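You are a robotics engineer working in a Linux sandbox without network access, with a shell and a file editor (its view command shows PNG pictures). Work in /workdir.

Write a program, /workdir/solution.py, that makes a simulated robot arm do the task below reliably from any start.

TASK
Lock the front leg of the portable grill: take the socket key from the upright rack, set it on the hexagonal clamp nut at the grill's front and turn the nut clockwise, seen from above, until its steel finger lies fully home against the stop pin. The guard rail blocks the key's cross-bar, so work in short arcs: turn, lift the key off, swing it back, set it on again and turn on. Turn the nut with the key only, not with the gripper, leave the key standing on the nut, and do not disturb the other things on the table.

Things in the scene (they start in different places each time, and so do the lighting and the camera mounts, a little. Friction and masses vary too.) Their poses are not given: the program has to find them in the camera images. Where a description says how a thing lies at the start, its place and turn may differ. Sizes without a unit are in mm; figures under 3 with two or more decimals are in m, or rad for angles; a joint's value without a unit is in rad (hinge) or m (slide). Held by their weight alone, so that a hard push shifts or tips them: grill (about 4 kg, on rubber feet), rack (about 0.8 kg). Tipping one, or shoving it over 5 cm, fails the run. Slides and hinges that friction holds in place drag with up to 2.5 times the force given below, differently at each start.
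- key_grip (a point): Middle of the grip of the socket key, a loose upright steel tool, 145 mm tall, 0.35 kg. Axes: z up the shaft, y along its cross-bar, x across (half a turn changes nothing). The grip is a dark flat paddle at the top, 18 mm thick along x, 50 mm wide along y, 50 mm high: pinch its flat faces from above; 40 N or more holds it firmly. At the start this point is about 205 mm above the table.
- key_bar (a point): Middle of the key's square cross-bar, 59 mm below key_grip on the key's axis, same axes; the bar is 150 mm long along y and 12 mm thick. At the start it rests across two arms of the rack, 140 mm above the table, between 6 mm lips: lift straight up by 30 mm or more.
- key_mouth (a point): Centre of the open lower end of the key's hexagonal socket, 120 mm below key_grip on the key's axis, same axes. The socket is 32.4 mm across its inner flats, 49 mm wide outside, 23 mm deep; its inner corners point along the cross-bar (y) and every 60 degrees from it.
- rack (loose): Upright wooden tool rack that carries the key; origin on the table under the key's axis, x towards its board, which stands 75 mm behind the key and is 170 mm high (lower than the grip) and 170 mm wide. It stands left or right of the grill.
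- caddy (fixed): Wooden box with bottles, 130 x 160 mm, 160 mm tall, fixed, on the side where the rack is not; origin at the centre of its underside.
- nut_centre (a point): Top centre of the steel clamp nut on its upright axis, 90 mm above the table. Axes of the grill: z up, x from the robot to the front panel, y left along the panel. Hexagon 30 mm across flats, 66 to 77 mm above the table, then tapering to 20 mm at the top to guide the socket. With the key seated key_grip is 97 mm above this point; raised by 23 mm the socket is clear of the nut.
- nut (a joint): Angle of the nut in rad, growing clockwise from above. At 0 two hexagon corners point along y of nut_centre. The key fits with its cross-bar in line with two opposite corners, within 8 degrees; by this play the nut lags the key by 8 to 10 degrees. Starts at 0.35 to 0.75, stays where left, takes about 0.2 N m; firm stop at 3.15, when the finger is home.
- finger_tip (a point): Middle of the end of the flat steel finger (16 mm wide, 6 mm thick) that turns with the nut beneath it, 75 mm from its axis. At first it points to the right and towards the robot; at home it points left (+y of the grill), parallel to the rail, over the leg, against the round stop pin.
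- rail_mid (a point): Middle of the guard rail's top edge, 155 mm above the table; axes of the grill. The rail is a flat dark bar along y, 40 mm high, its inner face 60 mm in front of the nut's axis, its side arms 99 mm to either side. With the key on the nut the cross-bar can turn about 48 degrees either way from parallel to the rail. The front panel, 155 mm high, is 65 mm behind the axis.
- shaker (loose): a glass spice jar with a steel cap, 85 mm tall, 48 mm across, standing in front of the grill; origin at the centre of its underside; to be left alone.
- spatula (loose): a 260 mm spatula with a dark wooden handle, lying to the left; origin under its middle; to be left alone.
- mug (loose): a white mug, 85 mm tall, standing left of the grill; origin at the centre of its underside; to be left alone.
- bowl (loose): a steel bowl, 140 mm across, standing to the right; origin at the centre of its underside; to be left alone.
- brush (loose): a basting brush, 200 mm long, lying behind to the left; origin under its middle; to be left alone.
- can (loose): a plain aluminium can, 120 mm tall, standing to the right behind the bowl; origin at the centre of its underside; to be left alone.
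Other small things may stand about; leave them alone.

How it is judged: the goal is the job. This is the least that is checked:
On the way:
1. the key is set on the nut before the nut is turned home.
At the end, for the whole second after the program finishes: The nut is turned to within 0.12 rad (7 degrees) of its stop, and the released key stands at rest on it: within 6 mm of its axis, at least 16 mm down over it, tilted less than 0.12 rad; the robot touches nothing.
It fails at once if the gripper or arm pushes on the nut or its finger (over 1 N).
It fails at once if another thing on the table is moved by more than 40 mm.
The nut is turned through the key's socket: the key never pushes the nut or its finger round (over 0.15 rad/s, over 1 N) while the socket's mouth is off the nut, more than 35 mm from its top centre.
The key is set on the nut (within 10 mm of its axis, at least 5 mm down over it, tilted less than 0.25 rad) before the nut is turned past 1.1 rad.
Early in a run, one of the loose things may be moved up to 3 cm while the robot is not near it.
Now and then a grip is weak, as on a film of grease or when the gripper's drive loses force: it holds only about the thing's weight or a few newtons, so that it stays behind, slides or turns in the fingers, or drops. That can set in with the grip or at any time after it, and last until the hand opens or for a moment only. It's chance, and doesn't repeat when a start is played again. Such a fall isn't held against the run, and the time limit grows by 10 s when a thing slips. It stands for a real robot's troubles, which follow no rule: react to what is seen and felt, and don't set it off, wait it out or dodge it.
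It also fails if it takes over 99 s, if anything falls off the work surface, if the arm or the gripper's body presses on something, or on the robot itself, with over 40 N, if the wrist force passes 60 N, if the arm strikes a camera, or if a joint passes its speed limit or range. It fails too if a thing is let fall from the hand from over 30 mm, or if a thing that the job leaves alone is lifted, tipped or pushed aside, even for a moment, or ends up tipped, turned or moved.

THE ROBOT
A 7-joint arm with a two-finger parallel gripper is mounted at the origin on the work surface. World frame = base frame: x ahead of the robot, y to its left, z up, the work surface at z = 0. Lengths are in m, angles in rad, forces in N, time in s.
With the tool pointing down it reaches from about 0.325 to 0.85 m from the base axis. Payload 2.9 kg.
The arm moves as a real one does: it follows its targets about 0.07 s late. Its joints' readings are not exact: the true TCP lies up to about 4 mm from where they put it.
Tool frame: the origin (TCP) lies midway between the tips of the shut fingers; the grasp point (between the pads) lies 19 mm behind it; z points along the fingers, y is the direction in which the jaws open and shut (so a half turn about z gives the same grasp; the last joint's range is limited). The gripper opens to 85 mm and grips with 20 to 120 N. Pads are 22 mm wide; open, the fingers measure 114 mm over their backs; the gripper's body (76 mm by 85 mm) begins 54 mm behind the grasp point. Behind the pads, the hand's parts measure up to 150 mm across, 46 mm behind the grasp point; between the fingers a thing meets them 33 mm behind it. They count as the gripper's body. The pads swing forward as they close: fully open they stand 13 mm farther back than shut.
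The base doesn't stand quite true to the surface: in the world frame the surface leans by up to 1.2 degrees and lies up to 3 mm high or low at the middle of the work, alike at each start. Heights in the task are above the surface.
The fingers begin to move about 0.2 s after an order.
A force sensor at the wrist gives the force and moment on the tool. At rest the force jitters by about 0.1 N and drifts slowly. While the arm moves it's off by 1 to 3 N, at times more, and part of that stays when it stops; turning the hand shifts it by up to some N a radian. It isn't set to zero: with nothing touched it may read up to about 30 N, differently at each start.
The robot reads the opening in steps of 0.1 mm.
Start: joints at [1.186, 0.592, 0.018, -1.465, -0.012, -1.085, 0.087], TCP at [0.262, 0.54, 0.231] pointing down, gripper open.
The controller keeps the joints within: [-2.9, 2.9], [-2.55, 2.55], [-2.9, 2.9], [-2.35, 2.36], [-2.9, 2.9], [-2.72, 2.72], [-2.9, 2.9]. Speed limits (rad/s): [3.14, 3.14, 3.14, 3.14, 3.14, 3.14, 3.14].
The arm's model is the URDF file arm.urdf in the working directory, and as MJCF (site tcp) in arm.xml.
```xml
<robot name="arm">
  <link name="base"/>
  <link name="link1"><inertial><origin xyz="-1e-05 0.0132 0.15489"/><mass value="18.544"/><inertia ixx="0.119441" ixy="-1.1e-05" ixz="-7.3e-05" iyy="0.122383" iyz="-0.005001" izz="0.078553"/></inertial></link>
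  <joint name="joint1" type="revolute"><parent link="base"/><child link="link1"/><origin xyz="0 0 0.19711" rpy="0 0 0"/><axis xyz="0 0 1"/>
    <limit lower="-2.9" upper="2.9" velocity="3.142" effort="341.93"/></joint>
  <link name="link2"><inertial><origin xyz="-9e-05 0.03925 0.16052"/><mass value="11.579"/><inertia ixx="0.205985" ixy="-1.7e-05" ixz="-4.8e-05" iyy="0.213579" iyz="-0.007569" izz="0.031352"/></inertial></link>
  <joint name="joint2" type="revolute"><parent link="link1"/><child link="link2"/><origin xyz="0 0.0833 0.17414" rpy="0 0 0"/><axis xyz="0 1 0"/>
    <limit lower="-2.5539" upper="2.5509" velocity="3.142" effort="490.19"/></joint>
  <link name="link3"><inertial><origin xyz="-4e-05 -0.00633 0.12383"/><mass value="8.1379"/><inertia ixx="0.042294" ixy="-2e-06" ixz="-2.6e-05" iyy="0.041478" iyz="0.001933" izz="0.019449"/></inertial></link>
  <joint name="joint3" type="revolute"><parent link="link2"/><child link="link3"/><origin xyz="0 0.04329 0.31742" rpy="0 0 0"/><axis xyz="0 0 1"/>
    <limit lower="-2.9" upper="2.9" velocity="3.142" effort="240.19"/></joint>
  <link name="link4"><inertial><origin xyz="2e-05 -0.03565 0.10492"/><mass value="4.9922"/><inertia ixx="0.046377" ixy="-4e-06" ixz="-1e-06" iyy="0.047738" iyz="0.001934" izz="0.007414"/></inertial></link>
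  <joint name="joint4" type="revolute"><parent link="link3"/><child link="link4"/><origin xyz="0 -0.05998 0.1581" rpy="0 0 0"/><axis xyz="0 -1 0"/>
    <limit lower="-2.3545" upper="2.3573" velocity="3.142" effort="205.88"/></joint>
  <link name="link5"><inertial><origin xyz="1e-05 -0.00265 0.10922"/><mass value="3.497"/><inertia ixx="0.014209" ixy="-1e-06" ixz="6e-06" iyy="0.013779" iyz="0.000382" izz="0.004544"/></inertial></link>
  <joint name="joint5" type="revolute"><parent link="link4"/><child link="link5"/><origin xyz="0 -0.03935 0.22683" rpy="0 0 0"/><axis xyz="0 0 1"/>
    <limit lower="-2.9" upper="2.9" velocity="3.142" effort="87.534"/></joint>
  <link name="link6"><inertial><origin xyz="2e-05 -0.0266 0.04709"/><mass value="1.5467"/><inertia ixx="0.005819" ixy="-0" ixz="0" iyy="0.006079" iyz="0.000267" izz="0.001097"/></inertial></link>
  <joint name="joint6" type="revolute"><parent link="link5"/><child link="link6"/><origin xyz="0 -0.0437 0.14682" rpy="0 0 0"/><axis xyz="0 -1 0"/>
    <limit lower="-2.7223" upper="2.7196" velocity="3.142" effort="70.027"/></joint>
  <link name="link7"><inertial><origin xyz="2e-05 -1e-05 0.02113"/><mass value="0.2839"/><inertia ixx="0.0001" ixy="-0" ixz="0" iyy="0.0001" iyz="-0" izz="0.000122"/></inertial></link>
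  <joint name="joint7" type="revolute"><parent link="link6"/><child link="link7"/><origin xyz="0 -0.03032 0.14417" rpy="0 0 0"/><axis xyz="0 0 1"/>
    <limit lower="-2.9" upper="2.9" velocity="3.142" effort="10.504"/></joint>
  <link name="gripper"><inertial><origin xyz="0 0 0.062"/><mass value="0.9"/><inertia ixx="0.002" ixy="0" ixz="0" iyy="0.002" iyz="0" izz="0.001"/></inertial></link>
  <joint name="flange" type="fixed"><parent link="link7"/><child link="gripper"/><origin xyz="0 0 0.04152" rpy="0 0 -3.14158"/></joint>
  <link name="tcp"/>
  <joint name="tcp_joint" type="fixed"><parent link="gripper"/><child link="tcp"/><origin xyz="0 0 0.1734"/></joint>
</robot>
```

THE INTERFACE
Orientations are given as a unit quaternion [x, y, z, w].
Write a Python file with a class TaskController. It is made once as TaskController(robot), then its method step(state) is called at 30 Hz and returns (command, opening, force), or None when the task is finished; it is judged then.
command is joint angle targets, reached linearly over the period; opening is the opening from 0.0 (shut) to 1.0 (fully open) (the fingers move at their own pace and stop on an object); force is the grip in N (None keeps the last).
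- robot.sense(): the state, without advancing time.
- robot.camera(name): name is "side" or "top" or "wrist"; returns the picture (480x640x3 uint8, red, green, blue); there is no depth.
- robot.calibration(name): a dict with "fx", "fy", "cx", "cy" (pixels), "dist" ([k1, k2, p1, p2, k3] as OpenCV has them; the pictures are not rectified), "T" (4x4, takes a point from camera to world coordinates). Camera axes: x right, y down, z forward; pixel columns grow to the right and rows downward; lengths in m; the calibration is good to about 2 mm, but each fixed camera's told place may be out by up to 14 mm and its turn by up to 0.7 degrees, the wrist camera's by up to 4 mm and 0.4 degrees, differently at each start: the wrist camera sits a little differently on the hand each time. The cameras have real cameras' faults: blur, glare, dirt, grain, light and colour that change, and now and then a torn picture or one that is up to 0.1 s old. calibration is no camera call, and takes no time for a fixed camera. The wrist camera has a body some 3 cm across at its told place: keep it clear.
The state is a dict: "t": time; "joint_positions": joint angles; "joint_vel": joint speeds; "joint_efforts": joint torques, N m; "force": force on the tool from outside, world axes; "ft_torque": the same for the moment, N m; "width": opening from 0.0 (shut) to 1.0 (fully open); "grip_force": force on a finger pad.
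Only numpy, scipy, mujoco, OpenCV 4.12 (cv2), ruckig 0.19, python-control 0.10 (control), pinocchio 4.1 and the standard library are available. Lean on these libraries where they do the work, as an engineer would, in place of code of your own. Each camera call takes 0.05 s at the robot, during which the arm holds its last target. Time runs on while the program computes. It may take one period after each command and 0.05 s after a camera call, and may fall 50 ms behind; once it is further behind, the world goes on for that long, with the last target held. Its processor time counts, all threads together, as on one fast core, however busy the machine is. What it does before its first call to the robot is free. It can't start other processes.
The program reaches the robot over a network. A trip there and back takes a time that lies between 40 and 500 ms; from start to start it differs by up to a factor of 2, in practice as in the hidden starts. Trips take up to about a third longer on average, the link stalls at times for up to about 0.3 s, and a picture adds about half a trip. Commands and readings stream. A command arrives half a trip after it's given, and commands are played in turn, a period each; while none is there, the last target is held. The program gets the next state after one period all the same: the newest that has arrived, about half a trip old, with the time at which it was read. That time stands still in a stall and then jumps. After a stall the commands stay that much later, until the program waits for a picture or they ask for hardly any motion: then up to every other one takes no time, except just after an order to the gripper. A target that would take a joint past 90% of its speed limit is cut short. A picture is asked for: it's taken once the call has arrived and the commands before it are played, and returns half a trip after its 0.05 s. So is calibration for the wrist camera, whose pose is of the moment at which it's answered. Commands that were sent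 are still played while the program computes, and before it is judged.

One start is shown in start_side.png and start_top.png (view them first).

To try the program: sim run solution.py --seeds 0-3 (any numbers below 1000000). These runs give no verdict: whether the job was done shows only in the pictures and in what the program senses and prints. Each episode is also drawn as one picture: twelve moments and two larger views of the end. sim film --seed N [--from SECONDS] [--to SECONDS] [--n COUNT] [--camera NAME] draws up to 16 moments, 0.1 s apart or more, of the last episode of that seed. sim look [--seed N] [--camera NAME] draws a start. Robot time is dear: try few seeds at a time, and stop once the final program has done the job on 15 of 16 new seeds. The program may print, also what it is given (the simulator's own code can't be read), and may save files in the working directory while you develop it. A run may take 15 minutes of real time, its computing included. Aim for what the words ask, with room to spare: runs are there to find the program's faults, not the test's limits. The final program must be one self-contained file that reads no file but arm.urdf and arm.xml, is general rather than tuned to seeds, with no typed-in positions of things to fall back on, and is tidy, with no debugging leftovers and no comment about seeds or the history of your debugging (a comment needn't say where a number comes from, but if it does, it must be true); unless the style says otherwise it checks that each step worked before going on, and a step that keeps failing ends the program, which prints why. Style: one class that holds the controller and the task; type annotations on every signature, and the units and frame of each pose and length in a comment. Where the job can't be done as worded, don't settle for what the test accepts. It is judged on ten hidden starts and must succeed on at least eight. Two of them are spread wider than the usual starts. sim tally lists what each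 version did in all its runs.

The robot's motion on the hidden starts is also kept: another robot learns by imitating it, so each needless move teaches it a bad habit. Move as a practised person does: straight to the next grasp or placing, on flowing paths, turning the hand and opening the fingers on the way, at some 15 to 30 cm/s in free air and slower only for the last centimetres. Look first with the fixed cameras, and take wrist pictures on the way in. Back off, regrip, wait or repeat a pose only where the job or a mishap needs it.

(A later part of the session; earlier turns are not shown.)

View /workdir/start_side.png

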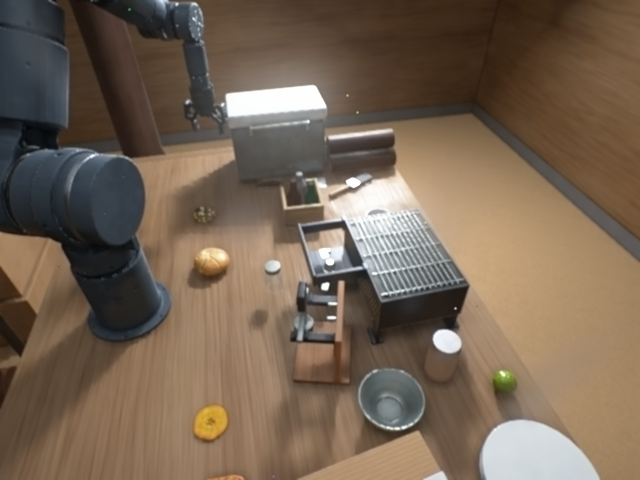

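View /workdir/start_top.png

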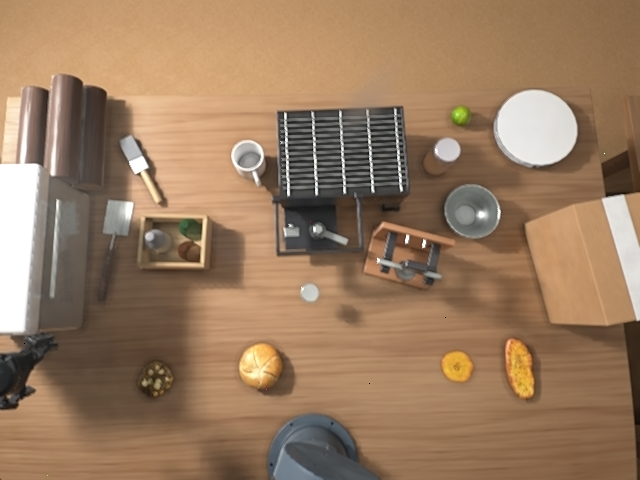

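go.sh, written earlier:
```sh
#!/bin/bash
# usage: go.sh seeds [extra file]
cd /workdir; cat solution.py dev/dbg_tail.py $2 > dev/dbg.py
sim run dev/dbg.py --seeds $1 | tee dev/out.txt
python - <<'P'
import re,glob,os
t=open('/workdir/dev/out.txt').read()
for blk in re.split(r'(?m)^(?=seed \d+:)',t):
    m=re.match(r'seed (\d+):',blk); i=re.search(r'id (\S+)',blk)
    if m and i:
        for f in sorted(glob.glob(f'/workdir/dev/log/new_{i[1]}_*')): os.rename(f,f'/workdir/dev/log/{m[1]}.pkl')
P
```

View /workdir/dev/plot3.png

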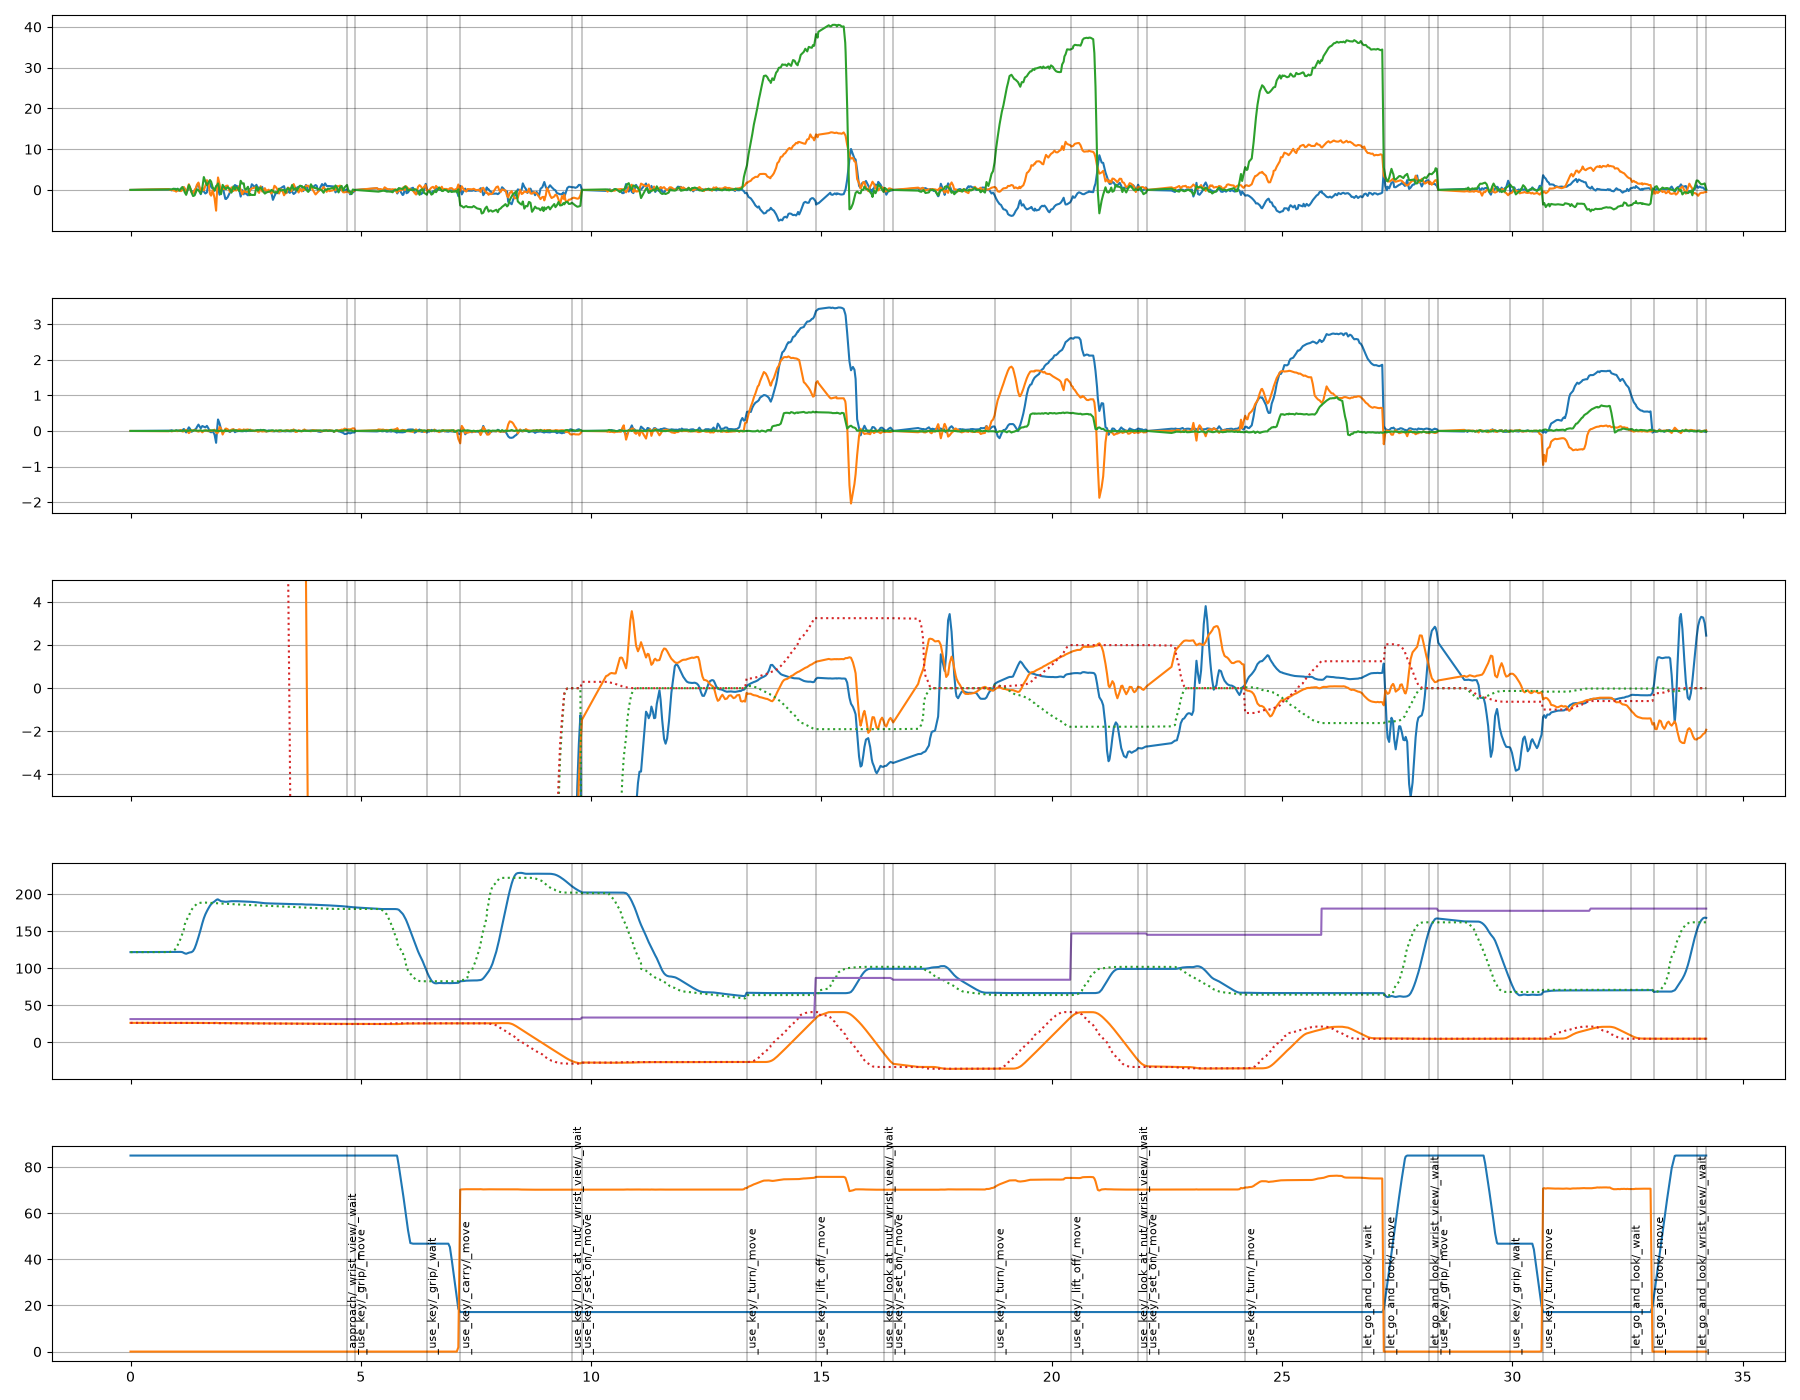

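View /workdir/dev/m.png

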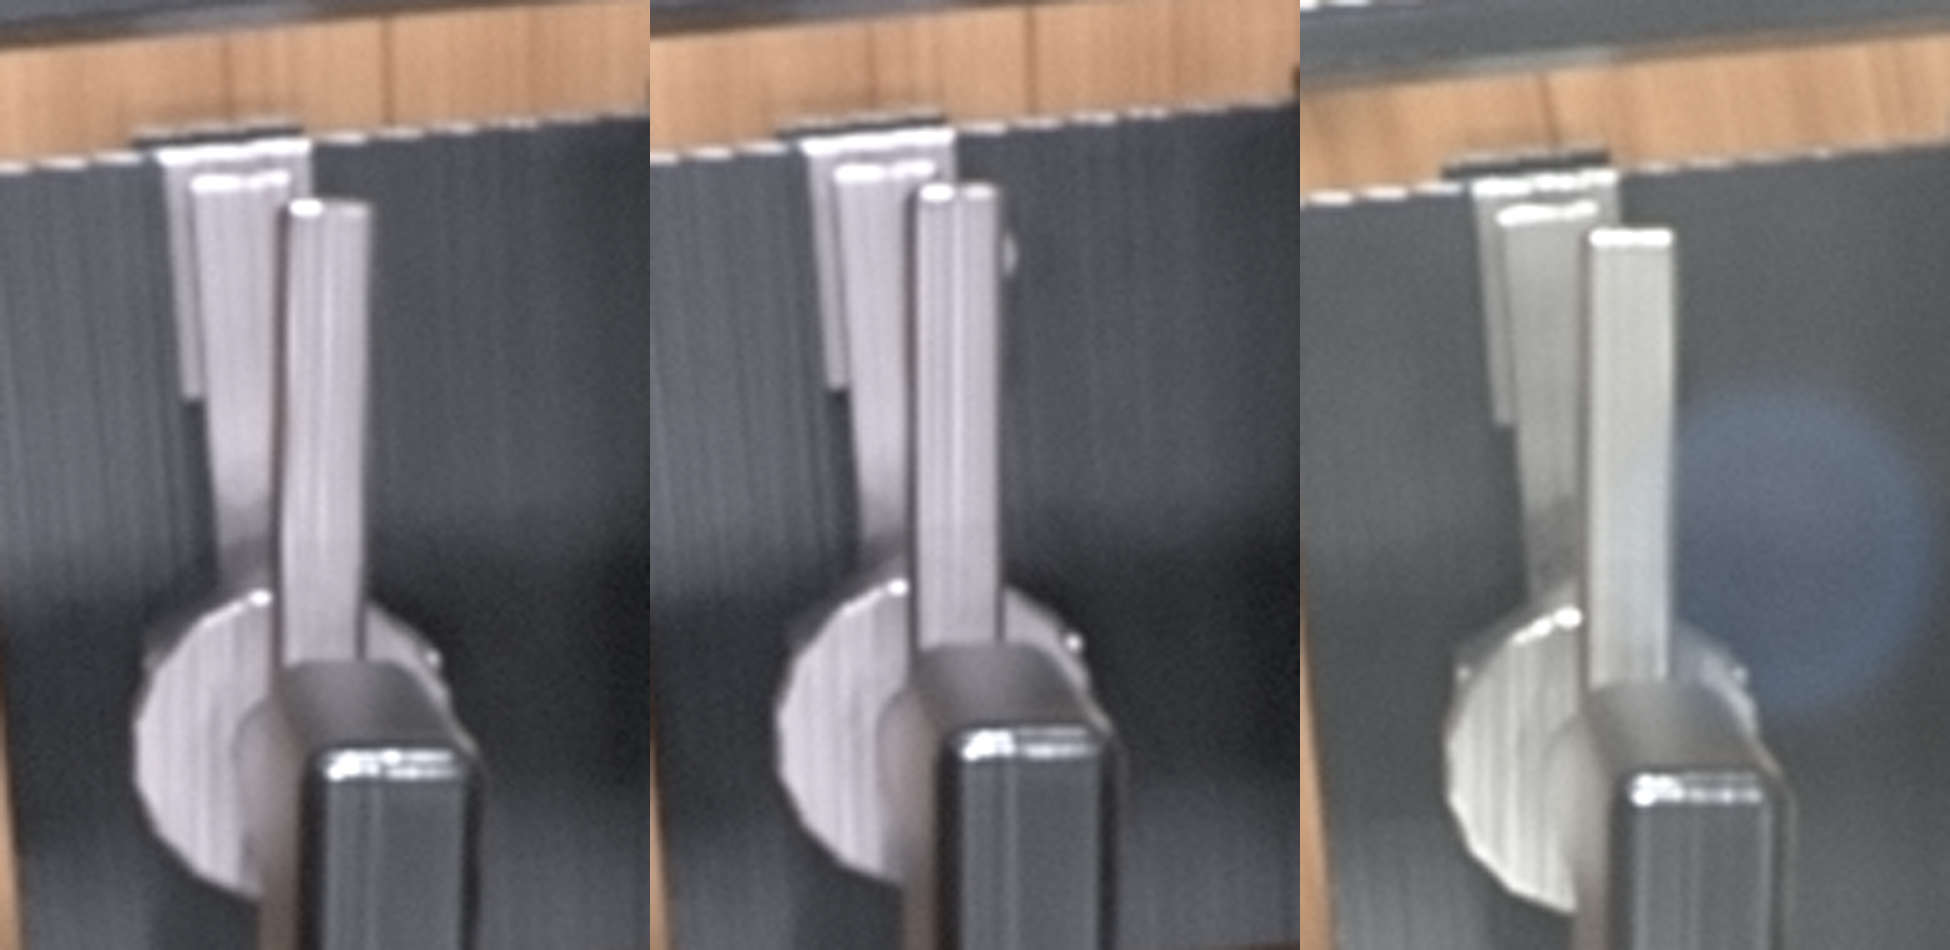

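```bash
cd /workdir; python - <<'E'
s=open('solution.py').read()
def rep(a,b):
    global s
    assert s.count(a)==1,(s.count(a),a); s=s.replace(a,b)
def between(a,b,new):
    global s
    i=s.index(a); j=s.index(b,i); s=s[:i]+new+s[j:]
rep("FAST, NEAR, SLOW, FEEL, TURN = 0.28, 0.16, 0.035, 0.007, 0.13","FAST, NEAR, SLOW, CREEP, FEEL, TURN = 0.28, 0.16, 0.035, 0.014, 0.0035, 0.13")
rep("SEAT_FORCE = 5.0 ","SEAT_FORCE = 3.5 ")
between("    def _set_on(self)","    def _turn(self)",'''    def _set_on(self) -> Steps:
        """Lower the socket over the nut; returns whether it got down.

        It only drives the nut well when right down, so the seat is felt for unless it is known.
        """
        entry, height = self._entry_angle(), self._height()
        near = SEATED + (0.004 if self._askew() else 0.0)
        levels = [level for level in (0.7 * height + 0.3 * ENTERING, ENTERING) if level < height]
        levels.append(min(near, height) - 0.0003)
        stages = [(ENTERING - near - 0.005, SLOW), (0.005, CREEP)]
        if not self.seat_felt:
            levels.append(SEATED - 0.009)
            stages.append((near - levels[-1], FEEL))

        def blocked() -> bool:
            """Whether the socket has met its seat or an obstacle."""
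            low = self._height(measured=True) < near + 0.002
            return self._load()[2] > (SEAT_FORCE if low else JAM_FORCE) or self._empty()

        free = yield from self._move([self._on_nut(entry, level) for level in levels], NEAR, stages,
                                     blocked, comply=True)
        if self._empty() or self._height(measured=True) > near + 0.007 and not free:
            self.seat_felt = False
            return False
        if not free and not self.seat_felt:
            mouth = self._pose(measured=True)[:3, 3]
            mouth[:2] += self._side_force() / SIDE_STIFFNESS
            self.grill[:3, 3] = mouth - SEATED * self.grill[:3, 2]
            self.seat_felt = True
        return True

''')
s=s.replace("axis_felt","seat_felt")
rep('''        if self._height() < SEATED + 0.008 and self._askew():
            return self._bar_angle()
''','')
rep('''                if not (yield from self._look_at_nut()):
                    return
''','''                if not (yield from self._look_at_nut()) or self._stands_on_nut(self._pose()):
                    return
''')
between('''        for _ in range(3):
            view = yield from self._wrist_view(SHUT''',"    def _set_on",'''        expected, first = self.nut, self._height() > ENTERING + 0.05
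        for _ in range(3):
            view = yield from self._wrist_view(SHUT_HAND)
            if self._empty():
                return False
            self._tare()
            cover = [(self.shapes["key"], self._find_held_key(view))]
            grill = self._find_grill(view, cover)
            if grill is not None and (self._find_finger(view, grill, cover) or not first):
                if self.seat_felt and self.nut < expected - 0.12:  # the socket rode over the nut
                    self.grill, self.seat_felt = grill, False
                return True
        raise RuntimeError("the wrist camera does not show the nut and its finger")

''')
rep('''        if np.linalg.norm(change[:3]) < 0.007 and abs(change[3]) < 0.035:
            return expected
        self.held = np.linalg.inv(view["tcp"]) @ pose
''','''        if np.linalg.norm(change[:3]) < 0.004 and abs(change[3]) < 0.03:
            return expected
        self.held, self.seat_felt = np.linalg.inv(view["tcp"]) @ pose, False
''')
rep("        self.held = self.grasp @ self._shift(y=offset[1], z=offset[2])\n","        self.held = self.grasp @ self._shift(y=offset[1], z=offset[2])\n        self.seat_felt = False\n")
rep('''        finger, cover = self.shapes["finger"], [*cover, (self.shapes["grill"], grill)]
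''','''        finger = self.shapes["finger"]
        cover = [*cover, (self.shapes["grill"], grill), (self.shapes["over_leg"], grill)]
''')
rep('''                       "pads":''','''                       # Here the leg's edges would be taken for the finger's, so they are not used.
                       "over_leg": self._shape([box(-16, 16, 45, 90, 66, 67)], 0.02),
                       "pads":''')
rep("box(-7.8, 7.8, -80, -10, 60, 64.5)","box(-7.7, 7.7, -79.5, -10, 61, 65.9)")
rep("disc(0, 0, 21.5, 63, 66)","disc(0, 0, 21.5, 63, 66.5)")
rep("self.nut > HOME - 0.05:","self.nut > HOME - 0.06:")
rep('''        self.held = self.grasp.copy()
        here = self._pose()''','''        self.held, self.seat_felt = self.grasp.copy(), False
        here = self._pose()''')
open('solution.py','w').write(s)
E
cat > dev/sum.py <<'E'
import sys; sys.path.insert(0,'/workdir/dev')
from common import *
import itertools
for s in sys.argv[1:]:
    L=pickle.load(open(f'/workdir/dev/log/{s}.pkl','rb')); g=L['log']; o=[]
    for k,grp in itertools.groupby(g,key=lambda e:[p for p in e['ph'].split('/') if p not in('_use_key','_move','_wait','_wrist_view')][:1]):
        grp=list(grp); ld=np.array([e['load'] for e in grp]); n=k[0][1:5] if k else ''
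        x=f"{n}@{grp[0]['st']['t']:.1f}"
        if n=='turn': x+=f"[nut{np.degrees(grp[0]['nut']):.0f} Fz{ld[len(ld)//2,2]:.0f}/{ld[:,2].max():.0f} S{np.hypot(ld[:,3],ld[:,4]).max()/.29:.0f} T{ld[:,5].max():.2f}]"
        o.append(x)
    w=np.array([(e['st']['width']*85,e['st']['grip_force']) for e in g if any(p in e['ph'] for p in('carry','look_at','set_on','_turn','lift_off'))]).reshape(-1,2)
    mm={n:min(f[3] for f in L['fits'] if f[1]==n) for n in set(f[1] for f in L['fits'])}
    print(s,' '.join(o),'| w',w[:,0].min().round(1) if len(w) else '',w[:,0].max().round(1) if len(w) else '','gf',w[:,1].min().round() if len(w) else '',{k:round(v,2) for k,v in sorted(mm.items())},'end',round(np.degrees(g[-1]['nut']),1))
E
dev/go.sh 4-7 | grep -v "drawn\| id\|printed"; python dev/sum.py 4 5 6 7; python dev/an.py 4 5 6 7 > dev/an.txt
```

View /workdir/dev/plot5.png

```text
seed 4: stopped at 13.60 s: the force at the wrist passed 60 N (13.6 s, 0.23 s of it while the program computed)
  peaks (forces smoothed over 0.04 s; joint_speed as a share of its limit): {'wrist_N': 60.02, 'joint_speed': 0.35}
seed 5: ran (27.79 s, 0.43 s of it while the program computed)
  peaks (forces smoothed over 0.04 s; joint_speed as a share of its limit): {'wrist_N': 14.28, 'joint_speed': 0.45}
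    Done at 26.3 s: the key stands on the nut, at 3.15 rad.
seed 6: ran (29.15 s, 0.36 s of it while the program computed)
  peaks (forces smoothed over 0.04 s; joint_speed as a share of its limit): {'wrist_N': 9.98, 'joint_speed': 0.45}
    Done at 27.6 s: the key stands on the nut, at 3.15 rad.
seed 7: ran (27.94 s, 0.45 s of it while the program computed)
  peaks (forces smoothed over 0.04 s; joint_speed as a share of its limit): {'wrist_N': 21.01, 'joint_speed': 0.45}
    Done at 26.4 s: the key stands on the nut, at 3.15 rad.
4 run
Traceback (most recent call last):
  File "/workdir/dev/sum.py", line 5, in <module>
    L=pickle.load(open(f'/workdir/dev/log/{s}.pkl','rb')); g=L['log']; o=[]
                  ~~~~^^^^^^^^^^^^^^^^^^^^^^^^^^^^^^^^^^
FileNotFoundError: [Errno 2] No such file or directory: '/workdir/dev/log/4.pkl'
Traceback (most recent call last):
  File "/workdir/dev/an.py", line 10, in <module>
    L=pickle.load(open(f'/workdir/dev/log/{s}.pkl','rb')); print('== seed',s); ims={}
                  ~~~~^^^^^^^^^^^^^^^^^^^^^^^^^^^^^^^^^^
FileNotFoundError: [Errno 2] No such file or directory: '/workdir/dev/log/4.pkl'
```

```text
The path /workdir/dev/plot5.png does not exist. Please provide a valid path.
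```

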